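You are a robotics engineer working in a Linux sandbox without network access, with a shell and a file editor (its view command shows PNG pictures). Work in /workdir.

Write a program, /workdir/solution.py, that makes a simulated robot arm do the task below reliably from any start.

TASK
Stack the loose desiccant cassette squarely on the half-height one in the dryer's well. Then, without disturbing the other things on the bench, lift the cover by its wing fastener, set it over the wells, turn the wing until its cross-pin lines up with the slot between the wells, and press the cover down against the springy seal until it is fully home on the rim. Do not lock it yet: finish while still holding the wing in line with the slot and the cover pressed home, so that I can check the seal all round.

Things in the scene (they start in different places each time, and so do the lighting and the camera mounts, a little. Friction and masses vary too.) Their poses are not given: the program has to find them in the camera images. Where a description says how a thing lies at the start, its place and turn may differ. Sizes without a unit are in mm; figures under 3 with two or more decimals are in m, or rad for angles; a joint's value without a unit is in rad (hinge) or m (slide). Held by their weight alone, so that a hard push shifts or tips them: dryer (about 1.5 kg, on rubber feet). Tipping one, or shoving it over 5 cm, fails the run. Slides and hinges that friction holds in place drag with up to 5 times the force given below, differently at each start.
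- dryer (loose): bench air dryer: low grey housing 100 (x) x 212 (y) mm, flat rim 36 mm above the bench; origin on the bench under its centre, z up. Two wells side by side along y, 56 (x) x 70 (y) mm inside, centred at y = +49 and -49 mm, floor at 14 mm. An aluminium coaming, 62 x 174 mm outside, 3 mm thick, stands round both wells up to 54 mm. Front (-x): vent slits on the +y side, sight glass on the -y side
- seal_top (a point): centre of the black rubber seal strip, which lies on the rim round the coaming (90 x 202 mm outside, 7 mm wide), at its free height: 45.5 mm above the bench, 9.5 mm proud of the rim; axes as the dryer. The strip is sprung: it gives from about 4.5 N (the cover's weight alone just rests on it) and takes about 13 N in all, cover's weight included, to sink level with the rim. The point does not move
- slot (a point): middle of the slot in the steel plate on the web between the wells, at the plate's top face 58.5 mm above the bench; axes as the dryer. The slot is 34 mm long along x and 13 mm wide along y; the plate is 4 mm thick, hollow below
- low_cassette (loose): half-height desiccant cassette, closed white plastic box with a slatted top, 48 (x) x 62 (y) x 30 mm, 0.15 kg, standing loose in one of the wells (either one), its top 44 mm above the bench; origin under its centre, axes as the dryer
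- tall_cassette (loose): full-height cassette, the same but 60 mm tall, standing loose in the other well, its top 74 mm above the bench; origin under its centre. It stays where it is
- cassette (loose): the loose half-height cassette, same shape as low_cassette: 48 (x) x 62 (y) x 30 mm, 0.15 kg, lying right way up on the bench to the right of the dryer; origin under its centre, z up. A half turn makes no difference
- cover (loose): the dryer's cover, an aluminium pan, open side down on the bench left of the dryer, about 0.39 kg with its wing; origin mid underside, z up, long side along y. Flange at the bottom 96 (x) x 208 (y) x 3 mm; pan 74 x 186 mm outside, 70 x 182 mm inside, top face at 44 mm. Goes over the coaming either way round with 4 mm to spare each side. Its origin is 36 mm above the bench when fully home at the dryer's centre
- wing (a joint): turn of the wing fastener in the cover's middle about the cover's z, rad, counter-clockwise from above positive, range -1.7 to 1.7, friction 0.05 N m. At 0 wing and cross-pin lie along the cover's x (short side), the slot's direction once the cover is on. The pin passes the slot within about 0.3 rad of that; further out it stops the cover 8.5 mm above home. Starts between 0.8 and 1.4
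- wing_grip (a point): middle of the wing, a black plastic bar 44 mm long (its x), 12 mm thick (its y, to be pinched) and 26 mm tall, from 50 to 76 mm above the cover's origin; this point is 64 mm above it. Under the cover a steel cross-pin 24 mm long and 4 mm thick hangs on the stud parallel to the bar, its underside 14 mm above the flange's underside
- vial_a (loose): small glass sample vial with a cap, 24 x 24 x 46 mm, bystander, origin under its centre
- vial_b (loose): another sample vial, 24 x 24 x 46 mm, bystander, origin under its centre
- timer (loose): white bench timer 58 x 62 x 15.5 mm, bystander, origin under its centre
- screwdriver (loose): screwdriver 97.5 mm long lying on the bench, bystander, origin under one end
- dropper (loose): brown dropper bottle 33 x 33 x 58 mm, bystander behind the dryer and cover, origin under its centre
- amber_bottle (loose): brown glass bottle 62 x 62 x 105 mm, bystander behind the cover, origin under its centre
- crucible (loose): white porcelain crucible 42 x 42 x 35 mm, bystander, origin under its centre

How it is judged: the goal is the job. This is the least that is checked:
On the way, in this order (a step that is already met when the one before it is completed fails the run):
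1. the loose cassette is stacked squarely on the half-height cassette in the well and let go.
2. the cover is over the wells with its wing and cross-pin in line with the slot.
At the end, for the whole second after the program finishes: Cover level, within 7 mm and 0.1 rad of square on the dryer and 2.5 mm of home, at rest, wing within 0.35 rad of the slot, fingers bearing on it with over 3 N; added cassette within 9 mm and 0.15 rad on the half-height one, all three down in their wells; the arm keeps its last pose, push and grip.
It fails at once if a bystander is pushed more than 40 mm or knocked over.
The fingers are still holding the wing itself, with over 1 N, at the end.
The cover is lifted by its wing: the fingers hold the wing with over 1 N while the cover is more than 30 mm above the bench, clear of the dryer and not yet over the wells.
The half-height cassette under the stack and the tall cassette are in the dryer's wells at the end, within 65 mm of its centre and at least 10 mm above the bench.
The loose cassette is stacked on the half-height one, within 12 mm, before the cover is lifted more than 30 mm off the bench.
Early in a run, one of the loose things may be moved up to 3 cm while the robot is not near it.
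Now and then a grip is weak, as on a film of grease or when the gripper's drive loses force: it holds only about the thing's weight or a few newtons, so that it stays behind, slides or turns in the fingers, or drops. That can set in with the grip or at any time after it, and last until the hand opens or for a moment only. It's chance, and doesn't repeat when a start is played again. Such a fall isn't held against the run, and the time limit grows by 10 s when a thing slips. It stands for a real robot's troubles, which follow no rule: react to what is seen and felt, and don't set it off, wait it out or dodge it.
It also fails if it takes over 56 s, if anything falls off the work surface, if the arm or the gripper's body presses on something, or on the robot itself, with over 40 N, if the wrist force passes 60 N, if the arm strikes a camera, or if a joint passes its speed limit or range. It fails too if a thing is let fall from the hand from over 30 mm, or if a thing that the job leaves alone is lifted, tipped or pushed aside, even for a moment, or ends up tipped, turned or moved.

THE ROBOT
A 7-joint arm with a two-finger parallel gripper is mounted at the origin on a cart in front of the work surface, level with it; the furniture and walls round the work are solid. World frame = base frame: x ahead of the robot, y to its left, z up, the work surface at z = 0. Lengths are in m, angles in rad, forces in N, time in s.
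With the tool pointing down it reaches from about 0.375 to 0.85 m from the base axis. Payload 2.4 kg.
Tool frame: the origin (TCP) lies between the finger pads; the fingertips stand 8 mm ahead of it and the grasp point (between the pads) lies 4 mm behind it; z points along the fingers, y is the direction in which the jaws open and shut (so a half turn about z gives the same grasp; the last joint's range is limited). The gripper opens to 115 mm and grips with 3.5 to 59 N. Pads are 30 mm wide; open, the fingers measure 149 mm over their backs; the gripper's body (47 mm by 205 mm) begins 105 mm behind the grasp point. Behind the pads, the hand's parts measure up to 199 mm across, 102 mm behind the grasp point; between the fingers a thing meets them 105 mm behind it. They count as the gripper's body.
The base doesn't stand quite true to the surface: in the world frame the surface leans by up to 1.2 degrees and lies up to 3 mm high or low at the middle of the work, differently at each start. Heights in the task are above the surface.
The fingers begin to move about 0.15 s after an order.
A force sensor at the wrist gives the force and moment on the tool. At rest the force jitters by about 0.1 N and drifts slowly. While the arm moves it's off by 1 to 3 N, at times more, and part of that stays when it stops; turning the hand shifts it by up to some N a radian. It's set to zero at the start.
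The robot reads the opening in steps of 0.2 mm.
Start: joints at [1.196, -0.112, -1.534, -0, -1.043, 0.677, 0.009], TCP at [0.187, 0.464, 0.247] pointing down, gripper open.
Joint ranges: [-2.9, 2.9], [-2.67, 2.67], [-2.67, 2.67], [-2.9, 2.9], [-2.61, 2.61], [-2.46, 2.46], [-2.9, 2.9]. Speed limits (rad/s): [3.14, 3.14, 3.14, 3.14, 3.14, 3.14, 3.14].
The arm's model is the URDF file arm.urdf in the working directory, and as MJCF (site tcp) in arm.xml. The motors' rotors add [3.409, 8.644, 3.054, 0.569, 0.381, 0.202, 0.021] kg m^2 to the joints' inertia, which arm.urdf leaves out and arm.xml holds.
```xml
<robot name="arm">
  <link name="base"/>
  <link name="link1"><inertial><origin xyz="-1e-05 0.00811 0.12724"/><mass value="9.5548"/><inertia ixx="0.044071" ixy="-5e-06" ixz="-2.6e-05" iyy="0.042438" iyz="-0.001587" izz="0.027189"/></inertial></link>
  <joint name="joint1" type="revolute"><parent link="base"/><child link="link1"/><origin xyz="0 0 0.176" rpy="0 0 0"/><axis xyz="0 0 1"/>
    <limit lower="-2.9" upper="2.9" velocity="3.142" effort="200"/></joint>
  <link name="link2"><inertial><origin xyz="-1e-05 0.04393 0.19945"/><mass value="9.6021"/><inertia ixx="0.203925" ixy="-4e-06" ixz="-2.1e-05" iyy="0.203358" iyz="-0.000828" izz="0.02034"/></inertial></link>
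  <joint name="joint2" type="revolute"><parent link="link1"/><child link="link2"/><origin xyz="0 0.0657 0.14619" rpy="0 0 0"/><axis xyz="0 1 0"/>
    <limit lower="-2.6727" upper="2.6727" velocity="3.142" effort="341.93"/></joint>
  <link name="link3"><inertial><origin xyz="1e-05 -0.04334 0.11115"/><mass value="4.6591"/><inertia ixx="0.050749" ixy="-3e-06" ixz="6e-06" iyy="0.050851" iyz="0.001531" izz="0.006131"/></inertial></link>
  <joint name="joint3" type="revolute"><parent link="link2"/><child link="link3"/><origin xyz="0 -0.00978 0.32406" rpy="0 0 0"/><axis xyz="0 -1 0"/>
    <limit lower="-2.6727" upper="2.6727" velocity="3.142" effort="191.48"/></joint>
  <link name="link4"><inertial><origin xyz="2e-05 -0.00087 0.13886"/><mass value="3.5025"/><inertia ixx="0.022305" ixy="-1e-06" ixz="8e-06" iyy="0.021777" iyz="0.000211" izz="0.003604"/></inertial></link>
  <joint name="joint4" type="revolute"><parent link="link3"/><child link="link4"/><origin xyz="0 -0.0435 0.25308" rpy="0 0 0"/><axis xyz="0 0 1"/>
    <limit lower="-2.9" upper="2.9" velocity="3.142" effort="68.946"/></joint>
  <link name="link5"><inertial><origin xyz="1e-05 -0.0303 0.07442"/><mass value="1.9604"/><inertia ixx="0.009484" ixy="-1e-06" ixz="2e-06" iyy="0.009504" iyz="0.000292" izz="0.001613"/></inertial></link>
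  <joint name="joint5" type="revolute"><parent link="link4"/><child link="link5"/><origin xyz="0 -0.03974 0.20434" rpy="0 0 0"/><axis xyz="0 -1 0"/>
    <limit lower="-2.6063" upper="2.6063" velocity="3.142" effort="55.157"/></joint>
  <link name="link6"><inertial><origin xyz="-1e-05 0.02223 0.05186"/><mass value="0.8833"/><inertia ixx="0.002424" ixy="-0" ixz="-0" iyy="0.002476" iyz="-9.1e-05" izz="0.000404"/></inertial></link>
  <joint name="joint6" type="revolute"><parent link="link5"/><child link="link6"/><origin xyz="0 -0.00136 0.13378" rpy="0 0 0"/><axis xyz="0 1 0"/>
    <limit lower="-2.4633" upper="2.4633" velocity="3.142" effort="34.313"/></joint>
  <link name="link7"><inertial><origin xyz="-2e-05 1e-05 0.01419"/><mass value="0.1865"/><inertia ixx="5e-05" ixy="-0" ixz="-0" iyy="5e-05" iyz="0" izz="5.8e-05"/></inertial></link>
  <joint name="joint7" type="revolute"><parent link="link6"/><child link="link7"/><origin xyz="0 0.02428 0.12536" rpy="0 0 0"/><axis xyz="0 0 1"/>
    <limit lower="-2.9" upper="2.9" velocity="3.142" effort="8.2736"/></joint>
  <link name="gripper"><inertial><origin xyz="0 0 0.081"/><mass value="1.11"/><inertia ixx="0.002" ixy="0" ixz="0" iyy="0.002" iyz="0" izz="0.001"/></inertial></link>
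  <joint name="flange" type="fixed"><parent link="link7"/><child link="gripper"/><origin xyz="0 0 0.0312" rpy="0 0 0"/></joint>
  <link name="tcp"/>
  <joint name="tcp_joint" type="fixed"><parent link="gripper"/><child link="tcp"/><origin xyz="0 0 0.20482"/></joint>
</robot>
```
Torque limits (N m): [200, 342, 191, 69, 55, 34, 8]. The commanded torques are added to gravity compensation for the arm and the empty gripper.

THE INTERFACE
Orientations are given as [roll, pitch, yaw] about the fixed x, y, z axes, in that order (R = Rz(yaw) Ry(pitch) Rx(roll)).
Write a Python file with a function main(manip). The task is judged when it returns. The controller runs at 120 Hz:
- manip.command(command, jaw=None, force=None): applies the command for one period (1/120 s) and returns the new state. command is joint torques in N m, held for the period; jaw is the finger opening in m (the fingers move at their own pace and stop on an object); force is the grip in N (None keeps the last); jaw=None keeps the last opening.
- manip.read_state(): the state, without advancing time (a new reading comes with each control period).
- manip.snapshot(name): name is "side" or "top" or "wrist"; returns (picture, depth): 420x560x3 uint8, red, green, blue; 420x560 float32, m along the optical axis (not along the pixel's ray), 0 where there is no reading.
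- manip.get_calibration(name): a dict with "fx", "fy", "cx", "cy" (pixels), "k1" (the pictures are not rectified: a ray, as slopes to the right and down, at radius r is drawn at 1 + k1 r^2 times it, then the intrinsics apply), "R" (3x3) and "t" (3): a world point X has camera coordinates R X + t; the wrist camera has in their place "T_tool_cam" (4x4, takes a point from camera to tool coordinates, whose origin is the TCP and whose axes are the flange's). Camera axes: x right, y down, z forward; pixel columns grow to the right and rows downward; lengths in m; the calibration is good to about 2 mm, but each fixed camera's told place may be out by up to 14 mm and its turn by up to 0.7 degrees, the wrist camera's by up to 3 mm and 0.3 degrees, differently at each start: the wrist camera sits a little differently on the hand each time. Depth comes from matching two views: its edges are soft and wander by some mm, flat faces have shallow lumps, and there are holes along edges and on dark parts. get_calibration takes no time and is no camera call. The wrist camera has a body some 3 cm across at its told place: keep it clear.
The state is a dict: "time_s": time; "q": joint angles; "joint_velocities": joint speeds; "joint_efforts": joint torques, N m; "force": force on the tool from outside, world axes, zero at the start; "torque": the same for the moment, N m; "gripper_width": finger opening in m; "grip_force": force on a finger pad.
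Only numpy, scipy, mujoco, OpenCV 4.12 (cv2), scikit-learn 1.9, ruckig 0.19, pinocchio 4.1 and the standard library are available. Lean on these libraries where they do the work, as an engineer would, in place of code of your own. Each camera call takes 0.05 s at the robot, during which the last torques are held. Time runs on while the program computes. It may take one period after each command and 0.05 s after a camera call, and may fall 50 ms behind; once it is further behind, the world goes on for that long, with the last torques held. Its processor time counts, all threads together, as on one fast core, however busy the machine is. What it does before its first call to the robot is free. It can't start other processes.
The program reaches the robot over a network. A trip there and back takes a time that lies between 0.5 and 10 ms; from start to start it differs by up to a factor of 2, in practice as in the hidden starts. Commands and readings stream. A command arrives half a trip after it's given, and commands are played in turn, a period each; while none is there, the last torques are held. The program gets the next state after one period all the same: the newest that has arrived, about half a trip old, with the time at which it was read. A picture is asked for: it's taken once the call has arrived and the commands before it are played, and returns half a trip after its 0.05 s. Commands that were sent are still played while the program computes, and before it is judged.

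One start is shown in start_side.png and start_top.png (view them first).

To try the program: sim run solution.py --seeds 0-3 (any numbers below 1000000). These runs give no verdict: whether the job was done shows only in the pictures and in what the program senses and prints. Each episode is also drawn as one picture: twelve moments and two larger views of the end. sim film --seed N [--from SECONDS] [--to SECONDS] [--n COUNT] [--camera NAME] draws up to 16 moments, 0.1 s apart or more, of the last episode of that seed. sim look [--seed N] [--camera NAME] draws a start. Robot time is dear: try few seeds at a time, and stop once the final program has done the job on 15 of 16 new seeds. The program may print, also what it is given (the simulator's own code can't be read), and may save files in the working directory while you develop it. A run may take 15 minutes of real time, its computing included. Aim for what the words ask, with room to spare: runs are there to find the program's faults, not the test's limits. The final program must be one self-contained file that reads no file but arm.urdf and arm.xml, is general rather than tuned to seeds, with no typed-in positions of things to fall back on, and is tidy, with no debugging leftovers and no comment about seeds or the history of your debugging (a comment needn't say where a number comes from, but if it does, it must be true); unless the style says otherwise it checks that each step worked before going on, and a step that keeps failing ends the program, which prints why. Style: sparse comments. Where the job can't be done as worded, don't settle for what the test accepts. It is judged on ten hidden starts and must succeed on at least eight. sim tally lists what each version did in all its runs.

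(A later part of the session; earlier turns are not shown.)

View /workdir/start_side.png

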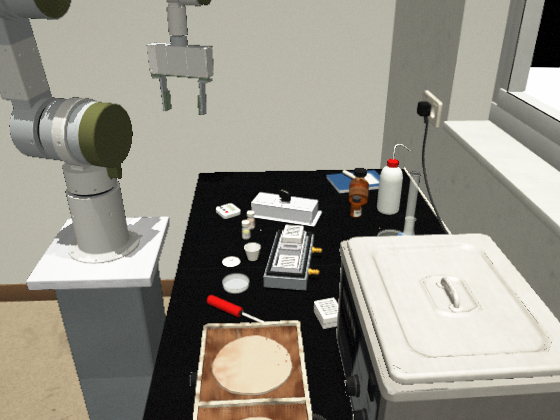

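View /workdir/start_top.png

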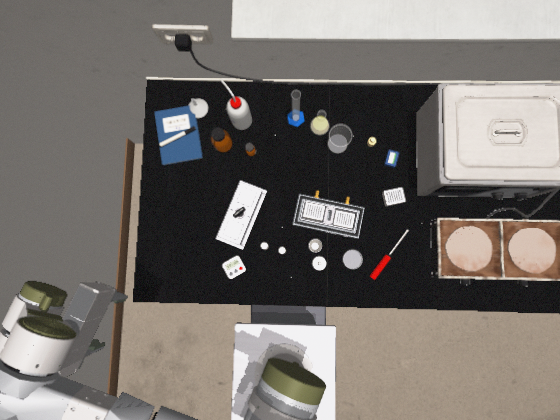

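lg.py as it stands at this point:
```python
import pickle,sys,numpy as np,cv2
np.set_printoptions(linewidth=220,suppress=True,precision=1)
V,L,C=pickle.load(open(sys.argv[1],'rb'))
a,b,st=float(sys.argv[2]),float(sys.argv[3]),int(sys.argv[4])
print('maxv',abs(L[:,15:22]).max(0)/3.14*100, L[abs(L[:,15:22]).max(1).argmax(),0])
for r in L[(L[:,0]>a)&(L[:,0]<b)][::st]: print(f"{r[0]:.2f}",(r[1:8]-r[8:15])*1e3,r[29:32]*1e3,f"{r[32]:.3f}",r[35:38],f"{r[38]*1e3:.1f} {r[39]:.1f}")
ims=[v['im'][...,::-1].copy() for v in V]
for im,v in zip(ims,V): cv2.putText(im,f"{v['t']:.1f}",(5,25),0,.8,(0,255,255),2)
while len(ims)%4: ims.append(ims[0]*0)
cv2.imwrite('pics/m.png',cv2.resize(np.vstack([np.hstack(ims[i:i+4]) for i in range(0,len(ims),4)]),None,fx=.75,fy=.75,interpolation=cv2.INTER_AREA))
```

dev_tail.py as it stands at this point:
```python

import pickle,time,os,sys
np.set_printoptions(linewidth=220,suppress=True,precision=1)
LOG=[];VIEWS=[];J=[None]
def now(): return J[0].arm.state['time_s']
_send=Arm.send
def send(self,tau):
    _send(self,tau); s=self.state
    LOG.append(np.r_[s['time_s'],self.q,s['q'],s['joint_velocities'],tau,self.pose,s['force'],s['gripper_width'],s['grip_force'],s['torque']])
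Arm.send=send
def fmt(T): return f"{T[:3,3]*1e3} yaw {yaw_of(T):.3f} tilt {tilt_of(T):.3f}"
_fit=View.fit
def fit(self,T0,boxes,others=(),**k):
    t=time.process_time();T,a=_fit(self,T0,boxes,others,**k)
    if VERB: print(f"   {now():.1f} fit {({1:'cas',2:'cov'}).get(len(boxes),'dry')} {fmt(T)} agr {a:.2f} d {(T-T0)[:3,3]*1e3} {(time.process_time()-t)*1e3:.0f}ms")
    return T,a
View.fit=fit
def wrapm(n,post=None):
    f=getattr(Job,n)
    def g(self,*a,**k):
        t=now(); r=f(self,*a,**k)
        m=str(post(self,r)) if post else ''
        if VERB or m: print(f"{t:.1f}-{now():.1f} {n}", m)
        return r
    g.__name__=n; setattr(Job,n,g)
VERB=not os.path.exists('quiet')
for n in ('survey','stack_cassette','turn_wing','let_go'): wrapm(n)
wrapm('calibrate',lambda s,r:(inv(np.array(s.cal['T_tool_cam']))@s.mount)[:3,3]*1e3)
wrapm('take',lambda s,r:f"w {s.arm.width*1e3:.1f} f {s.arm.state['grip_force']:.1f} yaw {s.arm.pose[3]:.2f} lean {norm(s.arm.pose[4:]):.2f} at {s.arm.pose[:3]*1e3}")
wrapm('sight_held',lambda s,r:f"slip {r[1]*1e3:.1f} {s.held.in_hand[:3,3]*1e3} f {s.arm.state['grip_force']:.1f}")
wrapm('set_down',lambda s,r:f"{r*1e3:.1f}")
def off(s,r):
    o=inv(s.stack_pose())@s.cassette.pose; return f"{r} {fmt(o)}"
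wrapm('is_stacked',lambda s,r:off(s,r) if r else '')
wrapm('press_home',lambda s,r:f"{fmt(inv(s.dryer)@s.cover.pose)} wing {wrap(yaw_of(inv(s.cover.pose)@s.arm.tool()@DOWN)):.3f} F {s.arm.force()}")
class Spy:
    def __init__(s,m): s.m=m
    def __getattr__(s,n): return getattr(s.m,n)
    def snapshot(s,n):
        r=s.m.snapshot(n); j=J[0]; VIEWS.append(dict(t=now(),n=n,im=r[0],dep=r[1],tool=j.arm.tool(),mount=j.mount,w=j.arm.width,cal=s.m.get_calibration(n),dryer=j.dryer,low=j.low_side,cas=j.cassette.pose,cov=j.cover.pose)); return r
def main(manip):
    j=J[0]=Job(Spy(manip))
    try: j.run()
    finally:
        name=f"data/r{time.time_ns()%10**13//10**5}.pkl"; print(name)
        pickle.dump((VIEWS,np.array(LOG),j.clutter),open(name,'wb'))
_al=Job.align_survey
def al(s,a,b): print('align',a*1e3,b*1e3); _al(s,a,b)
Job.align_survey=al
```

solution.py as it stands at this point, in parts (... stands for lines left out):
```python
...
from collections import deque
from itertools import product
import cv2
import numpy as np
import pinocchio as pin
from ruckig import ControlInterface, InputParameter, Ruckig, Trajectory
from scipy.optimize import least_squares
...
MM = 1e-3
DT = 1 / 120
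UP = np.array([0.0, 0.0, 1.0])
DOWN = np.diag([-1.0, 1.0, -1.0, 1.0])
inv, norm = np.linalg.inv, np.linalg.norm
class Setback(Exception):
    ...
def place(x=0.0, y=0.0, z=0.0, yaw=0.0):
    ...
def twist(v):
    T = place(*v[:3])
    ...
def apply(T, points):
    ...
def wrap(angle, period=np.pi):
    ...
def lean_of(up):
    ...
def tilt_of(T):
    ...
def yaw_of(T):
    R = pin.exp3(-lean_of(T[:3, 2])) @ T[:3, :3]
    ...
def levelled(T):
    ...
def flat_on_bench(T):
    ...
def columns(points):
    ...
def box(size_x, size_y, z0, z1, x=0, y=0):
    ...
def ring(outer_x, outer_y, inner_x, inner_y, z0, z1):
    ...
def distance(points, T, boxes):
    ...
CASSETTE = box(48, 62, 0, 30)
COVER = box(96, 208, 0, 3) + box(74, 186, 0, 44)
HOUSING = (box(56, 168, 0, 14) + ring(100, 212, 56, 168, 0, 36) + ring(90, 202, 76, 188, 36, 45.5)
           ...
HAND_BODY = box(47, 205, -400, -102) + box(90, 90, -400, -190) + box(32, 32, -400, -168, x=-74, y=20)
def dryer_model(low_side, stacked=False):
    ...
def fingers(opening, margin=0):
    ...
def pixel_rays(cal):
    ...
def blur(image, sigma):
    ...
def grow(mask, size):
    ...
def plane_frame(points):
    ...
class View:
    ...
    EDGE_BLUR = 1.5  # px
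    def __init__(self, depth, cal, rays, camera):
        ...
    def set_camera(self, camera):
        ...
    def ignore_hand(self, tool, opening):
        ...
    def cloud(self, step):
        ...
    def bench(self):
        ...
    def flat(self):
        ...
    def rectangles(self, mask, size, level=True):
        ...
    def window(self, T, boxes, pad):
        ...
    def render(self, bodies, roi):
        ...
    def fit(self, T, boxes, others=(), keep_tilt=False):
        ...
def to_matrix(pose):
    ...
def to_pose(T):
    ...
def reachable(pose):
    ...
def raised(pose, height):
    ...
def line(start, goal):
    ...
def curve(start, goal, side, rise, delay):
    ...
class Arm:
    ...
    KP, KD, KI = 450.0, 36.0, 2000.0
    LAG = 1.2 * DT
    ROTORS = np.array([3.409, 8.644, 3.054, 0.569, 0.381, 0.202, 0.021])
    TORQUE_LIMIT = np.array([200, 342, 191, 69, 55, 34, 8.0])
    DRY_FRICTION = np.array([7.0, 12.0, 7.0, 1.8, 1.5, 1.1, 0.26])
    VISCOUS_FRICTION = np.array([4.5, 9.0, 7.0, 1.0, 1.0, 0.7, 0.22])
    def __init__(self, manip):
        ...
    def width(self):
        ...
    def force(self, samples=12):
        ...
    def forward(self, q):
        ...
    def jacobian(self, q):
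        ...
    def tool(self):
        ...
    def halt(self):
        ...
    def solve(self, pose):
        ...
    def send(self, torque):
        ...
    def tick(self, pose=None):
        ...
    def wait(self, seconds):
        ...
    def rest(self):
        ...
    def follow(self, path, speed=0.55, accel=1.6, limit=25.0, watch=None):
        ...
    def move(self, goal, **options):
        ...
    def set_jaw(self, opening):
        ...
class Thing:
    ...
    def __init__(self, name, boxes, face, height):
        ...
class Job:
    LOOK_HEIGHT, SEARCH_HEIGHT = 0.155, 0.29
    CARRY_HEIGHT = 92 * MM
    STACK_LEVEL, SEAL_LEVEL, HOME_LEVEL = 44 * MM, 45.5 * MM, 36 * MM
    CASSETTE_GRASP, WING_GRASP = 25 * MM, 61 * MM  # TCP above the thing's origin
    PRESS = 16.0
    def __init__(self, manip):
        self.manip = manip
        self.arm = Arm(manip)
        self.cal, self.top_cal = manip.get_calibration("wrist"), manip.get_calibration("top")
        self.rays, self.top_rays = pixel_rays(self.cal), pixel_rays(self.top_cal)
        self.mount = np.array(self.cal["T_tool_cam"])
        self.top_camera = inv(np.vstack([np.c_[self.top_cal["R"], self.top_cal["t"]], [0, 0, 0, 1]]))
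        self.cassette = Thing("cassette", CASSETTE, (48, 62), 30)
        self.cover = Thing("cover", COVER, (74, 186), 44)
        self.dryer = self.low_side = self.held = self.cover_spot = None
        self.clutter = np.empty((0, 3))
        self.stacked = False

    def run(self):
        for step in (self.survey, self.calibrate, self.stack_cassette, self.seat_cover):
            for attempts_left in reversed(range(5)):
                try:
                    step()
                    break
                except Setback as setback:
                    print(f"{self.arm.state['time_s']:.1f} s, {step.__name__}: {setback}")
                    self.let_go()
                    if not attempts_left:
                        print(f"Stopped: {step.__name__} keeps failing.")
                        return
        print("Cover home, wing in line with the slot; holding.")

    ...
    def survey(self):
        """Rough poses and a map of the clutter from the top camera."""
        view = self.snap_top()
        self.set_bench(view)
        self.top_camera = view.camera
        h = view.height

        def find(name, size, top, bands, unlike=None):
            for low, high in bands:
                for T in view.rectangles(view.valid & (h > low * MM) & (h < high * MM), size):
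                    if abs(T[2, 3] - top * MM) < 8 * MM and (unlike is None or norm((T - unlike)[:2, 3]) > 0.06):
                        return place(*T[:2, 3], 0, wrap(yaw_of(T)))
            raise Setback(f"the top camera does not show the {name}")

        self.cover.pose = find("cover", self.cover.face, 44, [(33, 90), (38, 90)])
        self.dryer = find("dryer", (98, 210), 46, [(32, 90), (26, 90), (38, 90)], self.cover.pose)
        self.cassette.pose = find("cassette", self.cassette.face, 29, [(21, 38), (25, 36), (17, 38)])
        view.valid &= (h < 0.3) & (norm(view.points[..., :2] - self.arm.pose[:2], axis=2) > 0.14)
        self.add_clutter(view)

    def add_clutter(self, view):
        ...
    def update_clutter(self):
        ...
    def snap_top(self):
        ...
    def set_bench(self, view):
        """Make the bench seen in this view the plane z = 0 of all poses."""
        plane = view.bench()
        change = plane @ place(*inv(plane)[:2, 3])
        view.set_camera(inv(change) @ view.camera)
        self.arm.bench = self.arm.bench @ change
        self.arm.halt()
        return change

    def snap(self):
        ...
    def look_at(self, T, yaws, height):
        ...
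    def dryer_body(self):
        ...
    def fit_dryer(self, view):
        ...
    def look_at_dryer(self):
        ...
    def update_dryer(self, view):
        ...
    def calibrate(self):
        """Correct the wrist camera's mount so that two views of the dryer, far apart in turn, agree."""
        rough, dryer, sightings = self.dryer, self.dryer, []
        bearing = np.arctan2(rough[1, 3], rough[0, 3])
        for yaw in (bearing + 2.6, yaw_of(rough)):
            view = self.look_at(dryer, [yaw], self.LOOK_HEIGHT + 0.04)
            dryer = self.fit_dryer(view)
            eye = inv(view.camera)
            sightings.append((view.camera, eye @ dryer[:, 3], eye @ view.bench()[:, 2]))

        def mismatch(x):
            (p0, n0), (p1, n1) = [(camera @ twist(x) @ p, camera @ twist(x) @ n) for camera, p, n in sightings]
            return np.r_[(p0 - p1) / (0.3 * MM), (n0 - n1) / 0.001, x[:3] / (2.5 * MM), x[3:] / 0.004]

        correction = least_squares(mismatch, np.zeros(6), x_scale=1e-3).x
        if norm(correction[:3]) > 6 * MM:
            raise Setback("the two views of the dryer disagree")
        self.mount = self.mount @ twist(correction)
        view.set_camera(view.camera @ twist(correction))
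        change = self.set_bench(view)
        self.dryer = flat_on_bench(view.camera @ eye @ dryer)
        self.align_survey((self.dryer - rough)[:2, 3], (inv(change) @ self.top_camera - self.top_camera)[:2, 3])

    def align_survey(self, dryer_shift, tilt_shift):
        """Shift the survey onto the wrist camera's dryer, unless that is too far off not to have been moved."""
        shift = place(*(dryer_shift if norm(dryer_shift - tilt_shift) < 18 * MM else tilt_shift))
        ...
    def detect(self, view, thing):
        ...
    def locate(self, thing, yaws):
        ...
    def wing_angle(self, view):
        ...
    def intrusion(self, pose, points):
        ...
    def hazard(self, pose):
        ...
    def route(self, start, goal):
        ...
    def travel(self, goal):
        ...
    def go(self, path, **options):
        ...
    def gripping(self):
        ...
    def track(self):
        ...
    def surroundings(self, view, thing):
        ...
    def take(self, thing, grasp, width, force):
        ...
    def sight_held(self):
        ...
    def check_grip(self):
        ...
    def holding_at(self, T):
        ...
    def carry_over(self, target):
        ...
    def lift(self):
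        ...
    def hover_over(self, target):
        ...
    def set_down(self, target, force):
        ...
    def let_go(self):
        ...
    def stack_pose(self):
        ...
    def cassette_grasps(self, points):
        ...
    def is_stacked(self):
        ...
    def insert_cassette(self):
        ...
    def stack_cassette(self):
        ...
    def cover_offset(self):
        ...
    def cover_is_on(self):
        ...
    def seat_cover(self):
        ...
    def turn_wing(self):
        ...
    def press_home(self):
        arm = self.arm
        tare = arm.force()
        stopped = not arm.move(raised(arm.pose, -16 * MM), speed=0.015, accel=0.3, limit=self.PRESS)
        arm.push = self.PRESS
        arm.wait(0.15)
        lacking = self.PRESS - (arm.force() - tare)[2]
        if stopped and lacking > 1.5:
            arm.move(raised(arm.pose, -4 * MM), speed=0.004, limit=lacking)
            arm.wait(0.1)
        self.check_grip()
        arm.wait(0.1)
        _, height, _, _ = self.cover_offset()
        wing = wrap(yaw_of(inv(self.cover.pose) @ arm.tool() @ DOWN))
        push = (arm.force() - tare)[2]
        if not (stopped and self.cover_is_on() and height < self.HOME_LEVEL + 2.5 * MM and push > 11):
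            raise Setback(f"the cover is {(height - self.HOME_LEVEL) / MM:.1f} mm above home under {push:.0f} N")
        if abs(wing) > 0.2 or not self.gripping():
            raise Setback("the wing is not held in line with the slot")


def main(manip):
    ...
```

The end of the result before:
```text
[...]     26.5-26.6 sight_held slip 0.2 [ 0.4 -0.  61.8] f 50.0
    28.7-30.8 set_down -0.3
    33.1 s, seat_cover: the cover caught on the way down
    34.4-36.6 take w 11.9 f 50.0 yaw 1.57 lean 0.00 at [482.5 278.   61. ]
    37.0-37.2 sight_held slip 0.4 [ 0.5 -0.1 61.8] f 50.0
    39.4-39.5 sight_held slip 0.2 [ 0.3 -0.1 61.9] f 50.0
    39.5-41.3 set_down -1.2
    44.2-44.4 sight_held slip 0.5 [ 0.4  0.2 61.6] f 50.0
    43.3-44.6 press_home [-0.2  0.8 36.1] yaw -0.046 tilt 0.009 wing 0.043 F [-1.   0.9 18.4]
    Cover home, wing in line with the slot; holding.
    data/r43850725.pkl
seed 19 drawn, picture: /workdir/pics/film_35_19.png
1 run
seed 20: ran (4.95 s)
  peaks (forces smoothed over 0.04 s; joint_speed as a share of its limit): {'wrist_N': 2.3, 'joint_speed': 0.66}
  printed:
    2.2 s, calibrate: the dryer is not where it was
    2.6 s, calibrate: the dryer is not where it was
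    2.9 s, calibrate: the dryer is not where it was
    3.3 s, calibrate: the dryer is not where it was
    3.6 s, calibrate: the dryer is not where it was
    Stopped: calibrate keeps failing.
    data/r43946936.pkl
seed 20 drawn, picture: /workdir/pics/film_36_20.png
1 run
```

```bash
cd /workdir; python lg.py data/r43946936.pkl 0 0 4; python - <<'E'
import pickle
from solution import *
np.set_printoptions(linewidth=220,suppress=True,precision=3)
V,L,C=pickle.load(open('data/r43946936.pkl','rb'))
v=V[1]; w=View(v['dep'],v['cal'],pixel_rays(v['cal']),v['tool']@v['mount']); w.ignore_hand(v['tool'],v['w'])
print(v['dryer'][:3,3],yaw_of(v['dryer']),V[-1]['low'],w.bench()[:3,2:].T)
mask = w.valid & (w.height > 32 * MM) & (w.height < 82 * MM)
for T in w.rectangles(mask,(100,212)):
    print(T[:3,3],yaw_of(T))
    for low in(1,-1):
        F,a=w.fit(place(*T[:2,3],0,wrap(yaw_of(T))),dryer_model(low)); print(low,F[:3,3],yaw_of(F),tilt_of(F),a)
h=cv2.applyColorMap(np.clip((w.height+.02)/.12*255,0,255).astype('u1'),cv2.COLORMAP_TURBO); h[~w.valid]=0
cv2.imwrite('pics/m1.png',np.hstack([h,cv2.cvtColor(mask.astype('u1')*255,8)]))
E
```

View /workdir/pics/m.png

View /workdir/pics/m1.png

```text
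maxv [39.3 25.5 21.2  1.  11.8  6.5 63.8] 1.15
[ 0.498 -0.116  0.   ] 0.021750034542082464 None [[-0.004 -0.007  1.   ]
 [ 0.504 -0.143 -0.01 ]]
[ 0.51  -0.096  0.036] 0.013637782666484072
1 [ 0.507 -0.097 -0.009] 0.014983278552692809 0.006793215306499772 0.9780306444344299
-1 [ 0.507 -0.097 -0.009] 0.013093246905174898 0.006065746739004061 0.6299718309859155
```

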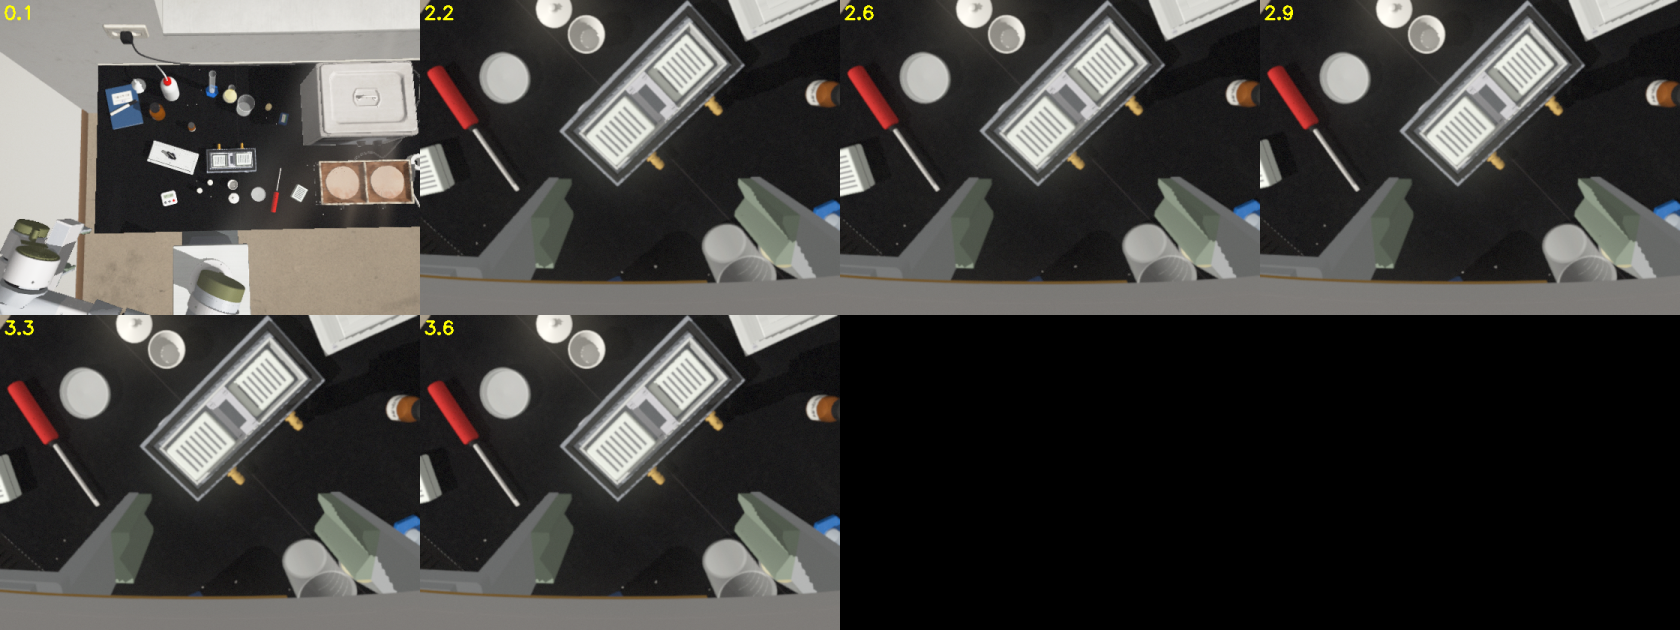

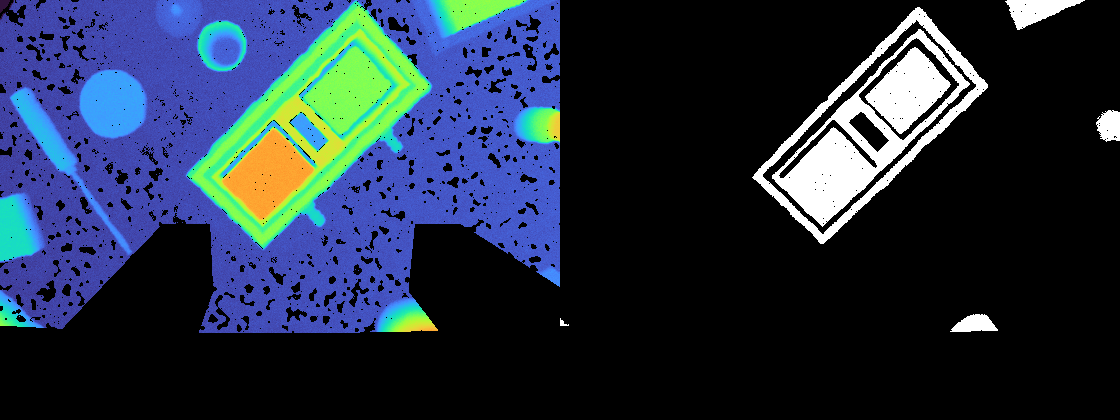

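```bash
cd /workdir; python - <<'E'
s=open('solution.py').read()
def rep(a,b):
    global s
    assert s.count(a)==1,(a,s.count(a)); s=s.replace(a,b)
rep("        self.arm.halt()\n        return change\n","        self.arm.halt()\n")
rep("""            dryer = self.fit_dryer(view)
            eye = inv(view.camera)
            sightings.append((view.camera, eye @ dryer[:, 3], eye @ view.bench()[:, 2]))
""","""            self.set_bench(view)
            dryer = self.fit_dryer(view)
            eye = inv(view.camera)
            sightings.append((self.arm.bench @ view.camera, eye @ dryer @ [0, 0, 45 * MM, 1], eye[:, 2]))
""")
rep("""        change = self.set_bench(view)
""","""        self.set_bench(view)
""")
rep("""        self.align_survey((self.dryer - rough)[:2, 3], (inv(change) @ self.top_camera - self.top_camera)[:2, 3])

    def align_survey(self, dryer_shift, tilt_shift):
        \"\"\"Shift the survey onto the wrist camera's dryer, unless that is too far off not to have been moved.\"\"\"
""","""        self.align_survey((self.dryer - rough)[:2, 3])

    def align_survey(self, dryer_shift):
        \"\"\"Shift the survey onto the dryer; if that must have been moved, undo only the top camera's tilt.\"\"\"
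        tilt_shift = (inv(self.arm.bench) @ self.told_top_camera - self.top_camera)[:2, 3]
""")
rep("""        self.top_camera = inv(np.vstack([np.c_[self.top_cal["R"], self.top_cal["t"]], [0, 0, 0, 1]]))
""","""        self.told_top_camera = inv(np.vstack([np.c_[self.top_cal["R"], self.top_cal["t"]], [0, 0, 0, 1]]))
        self.top_camera = self.told_top_camera
""")
open('solution.py','w').write(s)
d=open('dev_tail.py').read()
d=d.replace("def al(s,a,b): print('align',a*1e3,b*1e3); _al(s,a,b)","def al(s,a): print('align',a*1e3,(inv(s.arm.bench)@s.told_top_camera-s.top_camera)[:2,3]*1e3); _al(s,a)")
open('dev_tail.py','w').write(d)
E
python - <<'E'
import pickle,glob
from solution import *
np.set_printoptions(linewidth=220,suppress=True,precision=1)
rays=None
for f in ['43461220','43850725','39663427','39662519','39408895','40814725']:
    V,L,C=pickle.load(open(f'data/r{f}.pkl','rb')); v=V[-1]
    if rays is None: rays=pixel_rays(v['cal'])
    w=View(v['dep'],v['cal'],rays,v['tool']@v['mount']); w.ignore_hand(v['tool'],v['w'])
    T,a=w.fit(v['cov'],COVER,[(v['dryer'],dryer_model(v['low'],True))])
    P=w.cloud(2); l=apply(inv(T),P); P=P[(abs(l[:,0])<.032)&(abs(l[:,1])<.085)&(abs(l[:,2]-.044)<.0025)&(norm(l[:,:2],axis=1)>.025)]
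    F=plane_frame(P)
    print(f,'fit',lean_of(T[:3,2])*1e3,T[2,3]*1e3,'plane',lean_of(F[:3,2])*1e3,F[2,3]*1e3-44,'tool',lean_of(-v['tool'][:3,2])*1e3,a)
V,L,C=pickle.load(open('data/r43850725.pkl','rb'))
for r in L[(L[:,0]>5.5)&(L[:,0]<14)][::30]: print(round(r[0],1),r[29:32]*1e3,round(r[32],2))
E
```

```text
43461220 fit [ 2. 10. -0.] 36.77918652111766 plane [ 1.2  7.3 -0. ] 37.03606151531484 tool [ 0.1  2.7 -0. ] 0.9893816544998124
43850725 fit [ 2.7  8.9 -0. ] 36.05201459154353 plane [ 1.5  8.6 -0. ] 36.32468083435576 tool [-1.5  2.4  0. ] 0.9807289240801118
39663427 fit [ 2.   8.1 -0. ] 36.906659801948244 plane [ 1.2  7.6 -0. ] 37.14860541918419 tool [-1.1  2.1  0. ] 0.9942290877295249
39662519 fit [ 2.8 12.3 -0. ] 36.451479305378875 plane [ 1.7  8.  -0. ] 36.68705991276721 tool [-0.   2.6  0. ] 0.9876230415283359
39408895 fit [ 2.1 10.5 -0. ] 36.481702403903775 plane [ 1.2  7.1 -0. ] 36.73883968682257 tool [ 1.1  2.  -0. ] 0.9863315185914514
40814725 fit [-0.9  7.6  0. ] 36.733484001463815 plane [-1.6  6.7  0. ] 36.97148091567652 tool [-1.2 -1.2  0. ] 0.986941481695013
5.5 [ 547.1 -275.   155.2] -1.28
5.8 [ 547.7 -276.5  155. ] -1.29
6.1 [ 547.8 -276.5  154.9] -1.28
6.3 [ 552.  -277.1  151.7] -1.02
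6.6 [ 559.9 -278.6  145. ] -0.52
6.8 [ 566.7 -280.8  138.1] -0.05
7.1 [ 572.3 -283.6  131.2] 0.37
7.3 [ 576.6 -287.   124.3] 0.73
7.6 [ 579.6 -291.   117.4] 1.05
7.8 [ 581.4 -295.6  110.5] 1.32
8.1 [ 582.  -300.9  103.7] 1.54
8.3 [ 581.3 -306.7   96.8] 1.71
8.6 [ 579.3 -313.1   89.9] 1.83
8.8 [ 576.1 -320.2   83. ] 1.9
9.1 [ 572.8 -326.    77.7] 1.92
9.3 [ 572.2 -327.    76.7] 1.92
9.6 [ 572.2 -327.    56.5] 1.92
9.8 [ 572.2 -327.    31.5] 1.92
10.1 [ 572.2 -327.    24.8] 1.92
10.3 [ 572.2 -327.    24.8] 1.92
10.6 [ 572.2 -327.    25.9] 1.92
10.8 [ 572.2 -327.    36.8] 1.92
11.1 [ 572.2 -327.    36.9] 1.92
11.4 [ 572.2 -327.    61.7] 1.92
11.6 [ 572.2 -327.   111.1] 1.92
11.9 [ 572.2 -327.   118.1] 1.92
12.1 [ 569.2 -322.6  118.1] 1.91
12.4 [ 541.6 -277.   118.2] 1.84
12.6 [ 511.6 -211.2  118.3] 1.73
12.9 [ 491.9 -143.3  118.4] 1.63
13.1 [482.4 -73.1 118.5] 1.52
13.4 [483.2  -0.8 118.6] 1.42
13.6 [489.7  50.2 118.6] 1.35
13.9 [490.4  54.6 118.6] 1.34
```

```bash
cd /workdir; python - <<'E'
s=open('solution.py').read()
def rep(a,b):
    global s
    assert s.count(a)==1,(a,s.count(a)); s=s.replace(a,b)
rep("""        print("Cover home, wing in line with the slot; holding.")
""","")
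rep("""        _, height, _, _ = self.cover_offset()
""","""        miss, height, _, turn = self.cover_offset()
""")
rep("""            raise Setback("the wing is not held in line with the slot")
""","""            raise Setback("the wing is not held in line with the slot")
        print(f"Holding the cover home with {push:.0f} N: gap {(height - self.HOME_LEVEL) / MM:.1f} mm, "
              f"{miss / MM:.1f} mm and {turn:.2f} rad off square, wing at {wing:.2f} rad.")
""")
open('solution.py','w').write(s)
E
mk(){ cat solution.py dev_tail.py fault_tail.py > f$1.py; printf "FAULT=$3\n$4\n" >> f$1.py; sim run f$1.py --seeds $2 > f$1.txt; cat f$1.txt; }
mk C 20 "('grease','cover',lambda j,d,z:True)" "_g=Job.cassette_grasps\ndef cg(s,p):\n    o=_g(s,p); return [x for x in o if norm(x[1][4:])>.1 and x[2]==o[0][2]]+o\nJob.cassette_grasps=cg"; sed -n '1,/^class Job/p' solution.py
```

```text
seed 20: ran (32.83 s, 0.33 s of it while the program computed)
  peaks (forces smoothed over 0.04 s; joint_speed as a share of its limit): {'wrist_N': 30.85, 'joint_speed': 0.74}
  printed:
    align [ 8.4 20. ] [ 4.7 13.2]
    0.1-4.2 calibrate [-0.3 -0.6 -0.2]
    5.5-7.5 take w 47.7 f 30.0 yaw -0.55 lean 0.20 at [ 342.5 -392.6   26.6]
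    7.9-8.1 sight_held slip 0.3 [ 5.6  0.4 26.6] f 30.0
    10.8-10.9 sight_held slip 0.2 [ 5.6  0.4 26.6] f 30.0
    10.9-12.6 set_down 0.2
    15.1-15.1 is_stacked True [-0.3 -0.1  0.4] yaw 0.025 tilt 0.000
    16.6-19.0 take w 11.9 f 50.0 yaw 0.85 lean 0.00 at [527.6 156.1  61.3]
    19.0 FAULT grease [527.6 156.1   0.3]
    19.4-19.5 sight_held slip 0.2 [ 0.7 -0.2 61.6] f 50.0
    21.7-21.8 sight_held slip 0.2 [ 0.5 -0.2 61.5] f 50.0
    21.8-23.6 set_down -0.6
    25.2 s, seat_cover: the wing does not turn into line
    27.0-29.0 take w 11.9 f 49.8 yaw 0.01 lean 0.00 at [506.4 -95.2 107.1]
    31.3-31.4 sight_held slip 0.3 [ 0.3 -0.2 61.6] f 49.8
    Holding the cover home with 17 N: gap 0.5 mm, 0.8 mm and 0.05 rad off square, wing at 0.04 rad.
    29.9-31.5 press_home [-0.   0.8 36.5] yaw 3.096 tilt 0.007 wing 0.041 F [ 1.1 -1.  17.2]
    data/r44619155.pkl
seed 20 drawn, picture: /workdir/pics/film_37_20.png
1 run
"""Stack the loose cassette in the dryer, then seat the cover by its wing and hold it home."""
from collections import deque
from itertools import product

import cv2
import numpy as np
import pinocchio as pin
from ruckig import ControlInterface, InputParameter, Ruckig, Trajectory
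from scipy.optimize import least_squares

cv2.setNumThreads(1)

MM = 1e-3
DT = 1 / 120
UP = np.array([0.0, 0.0, 1.0])
DOWN = np.diag([-1.0, 1.0, -1.0, 1.0])
inv, norm = np.linalg.inv, np.linalg.norm


class Setback(Exception):
    """A step did not work."""


# Geometry

def place(x=0.0, y=0.0, z=0.0, yaw=0.0):
    c, s = np.cos(yaw), np.sin(yaw)
    return np.array([[c, -s, 0, x], [s, c, 0, y], [0, 0, 1, z], [0, 0, 0, 1]])


def twist(v):
    T = place(*v[:3])
    T[:3, :3] = pin.exp3(np.array(v[3:], float))
    return T


def apply(T, points):
    return points @ T[:3, :3].T + T[:3, 3]


def wrap(angle, period=np.pi):
    return (angle + period / 2) % period - period / 2


def lean_of(up):
    axis = np.cross(UP, up)
    return axis / max(norm(axis), 1e-9) * np.arctan2(norm(axis), up[2])


def tilt_of(T):
    return norm(lean_of(T[:3, 2]))


def yaw_of(T):
    R = pin.exp3(-lean_of(T[:3, 2])) @ T[:3, :3]
    return np.arctan2(R[1, 0], R[0, 0])


def levelled(T):
    return place(*T[:3, 3], yaw_of(T)) if tilt_of(T) < 0.04 else T


def flat_on_bench(T):
    centre = apply(T, 45 * MM * UP)
    return place(*centre[:2], 0, yaw_of(T))


def columns(points):
    """The highest point in each 8 mm square."""
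    points = points[np.argsort(-points[:, 2])].astype(float)
    cells = np.floor(points[:, :2] / (8 * MM)) @ [1000, 1]
    return points[np.unique(cells, return_index=True)[1]]


def box(size_x, size_y, z0, z1, x=0, y=0):
    return [MM * np.array([[x - size_x / 2, y - size_y / 2, z0], [x + size_x / 2, y + size_y / 2, z1]])]


def ring(outer_x, outer_y, inner_x, inner_y, z0, z1):
    walls = []
    for side in (-1, 1):
        walls += box((outer_x - inner_x) / 2, outer_y, z0, z1, x=side * (outer_x + inner_x) / 4)
        walls += box(inner_x, (outer_y - inner_y) / 2, z0, z1, y=side * (outer_y + inner_y) / 4)
    return walls


def distance(points, T, boxes):
    """Signed distance from each point to a set of boxes posed at T."""
    local = apply(inv(T), points)
    best = np.full(len(points), np.inf)
    for low, high in boxes:
        d = np.maximum(low - local, local - high)
        best = np.minimum(best, norm(np.maximum(d, 0), axis=1) + np.minimum(d.max(axis=1), 0))
    return best


CASSETTE = box(48, 62, 0, 30)
COVER = box(96, 208, 0, 3) + box(74, 186, 0, 44)
HOUSING = (box(56, 168, 0, 14) + ring(100, 212, 56, 168, 0, 36) + ring(90, 202, 76, 188, 36, 45.5)
           + ring(62, 174, 56, 168, 36, 54) + ring(62, 28, 34, 13, 54.5, 58.5)
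           + box(56, 3, 14, 55, y=12.5) + box(56, 3, 14, 55, y=-12.5))
# Gripper body, wrist and wrist camera in the tool frame, drawn on upward to cover the way in
HAND_BODY = box(47, 205, -400, -102) + box(90, 90, -400, -190) + box(32, 32, -400, -168, x=-74, y=20)


def dryer_model(low_side, stacked=False):
    return (HOUSING + box(48, 62, 14, 74 if stacked else 44, y=49 * low_side)
            + box(48, 62, 14, 74, y=-49 * low_side))


def fingers(opening, margin=0):
    y = opening / MM / 2 + 8.5
    return [b for side in (-1, 1) for b in box(30 + 2 * margin, 17 + 2 * margin, -102, 8 + margin, y=side * y)]


# Vision

def pixel_rays(cal):
    v, u = np.mgrid[:420, :560].astype(np.float32)
    drawn = np.dstack([(u - cal["cx"]) / cal["fx"], (v - cal["cy"]) / cal["fy"]]).astype(np.float32)
    r2, scale = (drawn ** 2).sum(axis=2), 1.0
    for _ in range(5):
        scale = 1 + np.float32(cal["k1"]) * r2 / scale ** 2
    return np.dstack([drawn / scale[..., None], np.ones_like(u)])


def blur(image, sigma):
    return cv2.GaussianBlur(image.astype(np.float32), (0, 0), sigma)


def grow(mask, size):
    return cv2.dilate(mask.astype(np.uint8), np.ones((size, size), np.uint8)) > 0


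def plane_frame(points):
    centre = points.mean(axis=0, dtype=float)
    normal = np.linalg.eigh(np.cov(points.T))[1][:, 0]
    return twist(np.r_[centre, lean_of(normal * np.sign(normal[2]))])


class View:
    """A depth picture taken from a known camera pose."""

    EDGE_BLUR = 1.5  # px

    def __init__(self, depth, cal, rays, camera):
        self.depth, self.cal, self.rays = depth, cal, rays
        self.valid = depth > 0
        self.set_camera(camera)

    def set_camera(self, camera):
        self.camera = camera
        self.points = cv2.transform(self.rays * self.depth[..., None], camera[:3])
        self.height = self.points[..., 2]

    def ignore_hand(self, tool, opening):
        depth = self.render([(tool, fingers(opening, 3) + box(47, 205, -150, -102))], np.s_[:, :])
        self.valid &= ~grow(np.isfinite(depth) | self.valid & (self.depth < 0.11), 5)

    def cloud(self, step):
        return self.points[::step, ::step][self.valid[::step, ::step]]

    def bench(self):
        points = self.cloud(5)
        points = points[abs(points[:, 2]) < 0.04]
        if len(points) < 500:
            raise Setback("the bench is not in view")
        T = place(z=np.median(points[:, 2]))
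        for band in (15, 8, 5, 3, 2.5):
            T = plane_frame(points[abs(apply(inv(T), points)[:, 2]) < band * MM])
        return T

    def flat(self):
        """Pixels of raised faces that look roughly upward."""
        weight = np.maximum(blur(self.valid, 1.5), 1e-3)
        smooth = blur(self.points * self.valid[..., None], 1.5) / weight[..., None]
        n = np.cross(cv2.Sobel(smooth, -1, 1, 0), cv2.Sobel(smooth, -1, 0, 1))
        return (weight > 0.6) & (n[..., 2] ** 2 > 0.55 * (n ** 2).sum(axis=2)) & (smooth[..., 2] > 12 * MM)

    def rectangles(self, mask, size, level=True):
        """Blobs of the mask that measure about size (mm), as frames with y along them, best first."""
        mask = cv2.morphologyEx(mask.astype(np.uint8), cv2.MORPH_CLOSE, np.ones((2, 2), np.uint8))
        mask = cv2.morphologyEx(mask, cv2.MORPH_OPEN, np.ones((5, 5), np.uint8))
        count, labels, stats, _ = cv2.connectedComponentsWithStats(mask, connectivity=4)
        found = []
        for i in range(1, count):
            u, v, w, h, area = stats[i]
            if area < 60:
                continue
            roi = np.s_[v:v + h, u:u + w]
            points = self.points[roi][(labels[roi] == i) & self.valid[roi]][::1 + area // 3000]
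            if len(points) < 40:
                continue
            T = place(*np.median(points, axis=0)) if level else plane_frame(points)
            outline = cv2.convexHull(apply(inv(T), points)[:, :2].astype(np.float32))
            centre, sides, angle = cv2.minAreaRect(outline)
            misfit = abs(np.sort(sides) / MM - size).max()
            if misfit < 12 + 0.08 * size[1] and cv2.contourArea(outline) > 0.83 * sides[0] * sides[1]:
                found.append((misfit, T @ place(*centre, 0, np.radians(angle + 90 * (sides[0] > sides[1])))))
        return [T for _, T in sorted(found, key=lambda item: item[0])]

    def window(self, T, boxes, pad):
        low, high = np.min(boxes, axis=(0, 1)), np.max(boxes, axis=(0, 1))
        corners = np.array(np.meshgrid(*zip(low, high))).reshape(3, -1).T
        X = apply(inv(self.camera) @ T, corners)
        xy = np.clip(X[:, :2] / np.maximum(X[:, 2:], 0.01), -1, 1)
        xy *= 1 + self.cal["k1"] * (xy ** 2).sum(axis=1, keepdims=True)
        uv = xy * [self.cal["fx"], self.cal["fy"]] + [self.cal["cx"], self.cal["cy"]]
        (u0, v0), (u1, v1) = np.clip([uv.min(axis=0) - pad, uv.max(axis=0) + pad], 0, [560, 420]).astype(int)
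        return np.s_[v0:v1, u0:u1]

    def render(self, bodies, roi):
        """Depth of posed box sets by ray casting; infinite where there are none."""
        rays = self.rays[roi]
        depth = np.full(rays.shape[:2], np.inf, np.float32)
        for T, boxes in bodies:
            eye = inv(T) @ self.camera
            slopes = [1 / (c + np.float32(1e-9)) for c in cv2.split(cv2.transform(rays, eye[:3, :3]))]
            for corners in (np.array(boxes) - eye[:3, 3]).astype(np.float32):
                near, far = np.float32(0), depth
                for (low, high), slope in zip(corners.T, slopes):
                    a, b = low * slope, high * slope
                    near, far = np.maximum(near, np.minimum(a, b)), np.minimum(far, np.maximum(a, b))
                np.copyto(depth, near, where=near < far)
        return depth

    def fit(self, T, boxes, others=(), keep_tilt=False):
        """Align a box model with the depth picture; returns its pose and the share that agrees."""
        roi = self.window(T, boxes, 20)
        seen, valid, rays = self.depth[roi], self.valid[roi], self.rays[roi]
        if valid.sum() < 500:
            return T, 0.0
        floor = self.camera[2, 3] / np.maximum(-rays @ self.camera[2, :3].astype(np.float32), 1e-3)
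        behind = np.minimum(floor.astype(np.float32), self.render(others, roi))
        damping = np.diag([1e5] * 3 + [1e12 if keep_tilt else 1e3] * 2 + [1e3])
        levels = [5, 2.5, 1.2]
        for _ in range(14):
            sigma = levels[0]
            own = self.render([(T, boxes)], roi)
            model = blur(np.minimum(own, behind), self.EDGE_BLUR)
            usable = valid & (seen > cv2.erode(model, np.ones((13, 13), np.uint8)) - (4 + 4 * sigma) * MM)
            weight = blur(usable, sigma)
            use = usable & (weight > 0.5) & (blur(own < behind, sigma + 1) > 0.05)
            use[::2, ::2] = use[1::2, 1::2] = False
            if use.sum() < 200:
                return T, 0.0
            error = blur((seen - model) * usable, sigma)[use] / weight[use]
            smooth = blur(model, sigma)
            du, dv = (cv2.Sobel(smooth, -1, *order)[use] / 8 for order in ((1, 0), (0, 1)))
            reach = 2 * round(2 * sigma) + 5  # a blurred edge moves with its near side
            ray, z = rays[use], cv2.erode(np.minimum(own, behind), np.ones((reach, reach), np.uint8))[use]
            nx, ny = -du * self.cal["fx"] / z, -dv * self.cal["fy"] / z
            normal = np.c_[nx, ny, 1 - nx * ray[:, 0] - ny * ray[:, 1]]
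            local = inv(T) @ self.camera
            normal = normal @ local[:3, :3].T
            J = np.c_[normal, np.cross(apply(local, ray * z[:, None]), normal)]
            scale = np.hypot(1.0 * MM, 0.5 * np.hypot(du, dv)) * sigma
            w = 1 / (scale * (1 + (error / (2.5 * scale)) ** 2)) ** 2
            step = np.linalg.solve((J.T * w) @ J + damping, (J.T * w) @ error)
            T = T @ twist(step)
            if norm(step[:3]) + 0.05 * norm(step[3:]) < 0.15 * MM * sigma:
                levels.pop(0)
                if not levels:
                    break
        slope = np.hypot(cv2.Sobel(model, -1, 1, 0), cv2.Sobel(model, -1, 0, 1)) / 8
        shown = valid & (own < behind)
        return T, (shown & (abs(seen - model) < 3 * MM + 1.5 * slope)).sum() / max(shown.sum(), 300)


# Arm

def to_matrix(pose):
    """A tool pose is (x, y, z, yaw, lean about x, lean about y) in the bench frame."""
    return twist([*pose[:3], pose[4], pose[5], 0]) @ place(yaw=pose[3]) @ DOWN


def to_pose(T):
    upright = T @ DOWN
    bearing = np.arctan2(T[1, 3], T[0, 3])
    return np.r_[T[:3, 3], bearing + wrap(yaw_of(upright) - bearing, 2 * np.pi), lean_of(upright[:3, 2])[:2]]


def reachable(pose):
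    return abs(pose[3] - np.arctan2(pose[1], pose[0])) < 2.72 and 0.33 < norm(pose[:2]) < 0.85


def raised(pose, height):
    return pose + [0, 0, height, 0, 0, 0]


def line(start, goal):
    return lambda s: start + s * (goal - start)


def curve(start, goal, side, rise, delay):
    """A line bowed sideways and upward; a positive delay puts the turn late, a negative one early."""
    across = np.cross(UP, goal[:3] - start[:3])
    bow = np.r_[side * across / max(norm(across), 0.1) + rise * UP, 0, 0, 0]
    bow[3] = -delay * (goal[3] - start[3]) / 4
    return lambda s: start + s * (goal - start) + 4 * s * (1 - s) * bow


class Arm:
    """Computed-torque control of the tool pose, with friction feed-forward."""

    KP, KD, KI = 450.0, 36.0, 2000.0
    LAG = 1.2 * DT
    ROTORS = np.array([3.409, 8.644, 3.054, 0.569, 0.381, 0.202, 0.021])
    TORQUE_LIMIT = np.array([200, 342, 191, 69, 55, 34, 8.0])
    DRY_FRICTION = np.array([7.0, 12.0, 7.0, 1.8, 1.5, 1.1, 0.26])
    VISCOUS_FRICTION = np.array([4.5, 9.0, 7.0, 1.0, 1.0, 0.7, 0.22])

    def __init__(self, manip):
        self.model = pin.buildModelFromUrdf("arm.urdf")
        self.model.gravity.setZero()
        self.data = self.model.createData()
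        self.tcp = self.model.getFrameId("tcp")
        self.manip = manip
        self.state = manip.read_state()
        self.posture = np.array(self.state["q"])
        self.bench = np.eye(4)
        self.jaw, self.grip, self.push = self.width, 20.0, 0.0
        self.forces = deque([np.zeros(3)], maxlen=12)
        self.supported = False
        self.halt()

    @property
    def width(self):
        return self.state["gripper_width"]

    def force(self, samples=12):
        return np.mean(list(self.forces)[-samples:], axis=0)

    def forward(self, q):
        pin.framesForwardKinematics(self.model, self.data, q)
        return self.data.oMf[self.tcp].homogeneous

    def jacobian(self, q):
        return pin.computeFrameJacobian(self.model, self.data, q, self.tcp, pin.LOCAL_WORLD_ALIGNED)

    def tool(self):
        return inv(self.bench) @ self.forward(np.array(self.state["q"]))

    def halt(self):
        self.q, self.dq, self.integral = np.array(self.state["q"]), np.zeros(7), np.zeros(7)
        self.pose = to_pose(self.tool())

    def solve(self, pose):
        goal, q = self.bench @ to_matrix(pose), self.q
        drift = 6 * norm(pose[:3] - self.pose[:3]) * (self.posture - q) * [0, 1, 1, 1, 1, 1, 0]
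        for _ in range(2):
            T, J = self.forward(q), self.jacobian(q)
            error = np.r_[goal[:3, 3] - T[:3, 3], pin.log3(goal[:3, :3] @ T[:3, :3].T)]
            q = q + drift + J.T @ np.linalg.solve(J @ J.T + 1e-5 * np.eye(6), error - J @ drift)
            drift = np.zeros(7)
        return q

    def send(self, torque):
        torque = torque - self.push * self.jacobian(self.q)[2]
        self.state = self.manip.command(np.clip(torque, -self.TORQUE_LIMIT, self.TORQUE_LIMIT), self.jaw, self.grip)
        self.forces.append(np.array(self.state["force"]))

    def tick(self, pose=None):
        q = self.q
        if pose is not None:
            q, self.pose = self.solve(pose), pose
        dq = (q - self.q) / DT
        ddq = np.clip((dq - self.dq) / DT, -15, 15)
        error = self.q - self.LAG * self.dq - self.state["q"]
        rate_error = self.dq - self.LAG * ddq - self.state["joint_velocities"]
        M = np.triu(pin.crba(self.model, self.data, q))
        M = M + np.triu(M, 1).T + np.diag(self.ROTORS)
        limit = self.DRY_FRICTION * [1, 1, 1, 1, 1, 1, 3]
        self.integral = np.clip(self.integral + DT * (self.KI * M @ error - self.integral), -limit, limit)
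        torque = M @ (ddq + self.KP * error + self.KD * rate_error) + self.integral
        torque += pin.nonLinearEffects(self.model, self.data, q, dq)
        torque += self.DRY_FRICTION * np.tanh((dq + 5 * error) / 0.01) + self.VISCOUS_FRICTION * dq
        self.q, self.dq = q, dq
        self.send(torque)

    def wait(self, seconds):
        for _ in range(round(seconds / DT)):
            self.tick()

    def rest(self):
        """Stand still on joint friction, so that a pause in the commands moves nothing."""
        for i in range(40):
            self.tick()
            if i > 8 and abs(self.state["joint_velocities"]).max() < 0.005:
                break
        for _ in range(3):
            self.send(np.zeros(7))

    def follow(self, path, speed=0.55, accel=1.6, limit=25.0, watch=None):
        """Run along path(0..1), braking if watch() turns false; returns False if a force stopped the arm."""
        poses = np.array([path(s) for s in np.linspace(0, 1, 9)])
        poses[:, 3] -= np.arctan2(poses[:, 1], poses[:, 0])  # the last joint's share of the turn
        steps = np.diff(poses, axis=0) * 8
        length, angle = (max(norm(part, axis=1).max(), 1e-4) for part in (steps[:, :3], steps[:, 3:]))
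        plan, profile = InputParameter(1), Trajectory(1)
        plan.target_position = [1.0]
        plan.max_velocity = [min(speed / length, 2.1 / angle)]
        plan.max_acceleration = [min(accel / length, 4 * accel / angle)]
        plan.max_jerk = [8 * plan.max_acceleration[0]]
        Ruckig(1).calculate(plan, profile)
        tare, self.supported = self.force(), False
        t = 0.0
        while t < profile.duration:
            t = min(t + DT, profile.duration)
            progress = profile.at_time(t)
            self.tick(path(min(progress[0][0], 1.0)))
            if watch and not watch():
                plan.current_position, plan.current_velocity, plan.current_acceleration = progress
                plan.control_interface = ControlInterface.Velocity
                plan.max_acceleration, plan.max_jerk = [2 * plan.max_acceleration[0]], [3 * plan.max_jerk[0]]
                Ruckig(1).calculate(plan, profile)
                t, watch = 0.0, None
            if norm(self.force(3) - tare) > limit:
                self.halt()
                self.supported = (self.force(3) - tare)[2] > limit / 2
                return False
        return True

    def move(self, goal, **options):
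        return self.follow(line(self.pose, goal), **options)

    def set_jaw(self, opening):
        self.jaw = opening
        self.wait(0.2)
        for _ in range(150):
            before = self.width
            self.wait(0.05)
            if abs(self.width - before) < 0.3 * MM:
                break


# The job

class Thing:
    """Something to pick up: its model, top face (mm), height, last known pose and pose in the hand."""

    def __init__(self, name, boxes, face, height):
        self.name, self.boxes, self.face, self.height = name, boxes, face, height * MM
        self.pose = self.in_hand = self.width = None


class Job:
```

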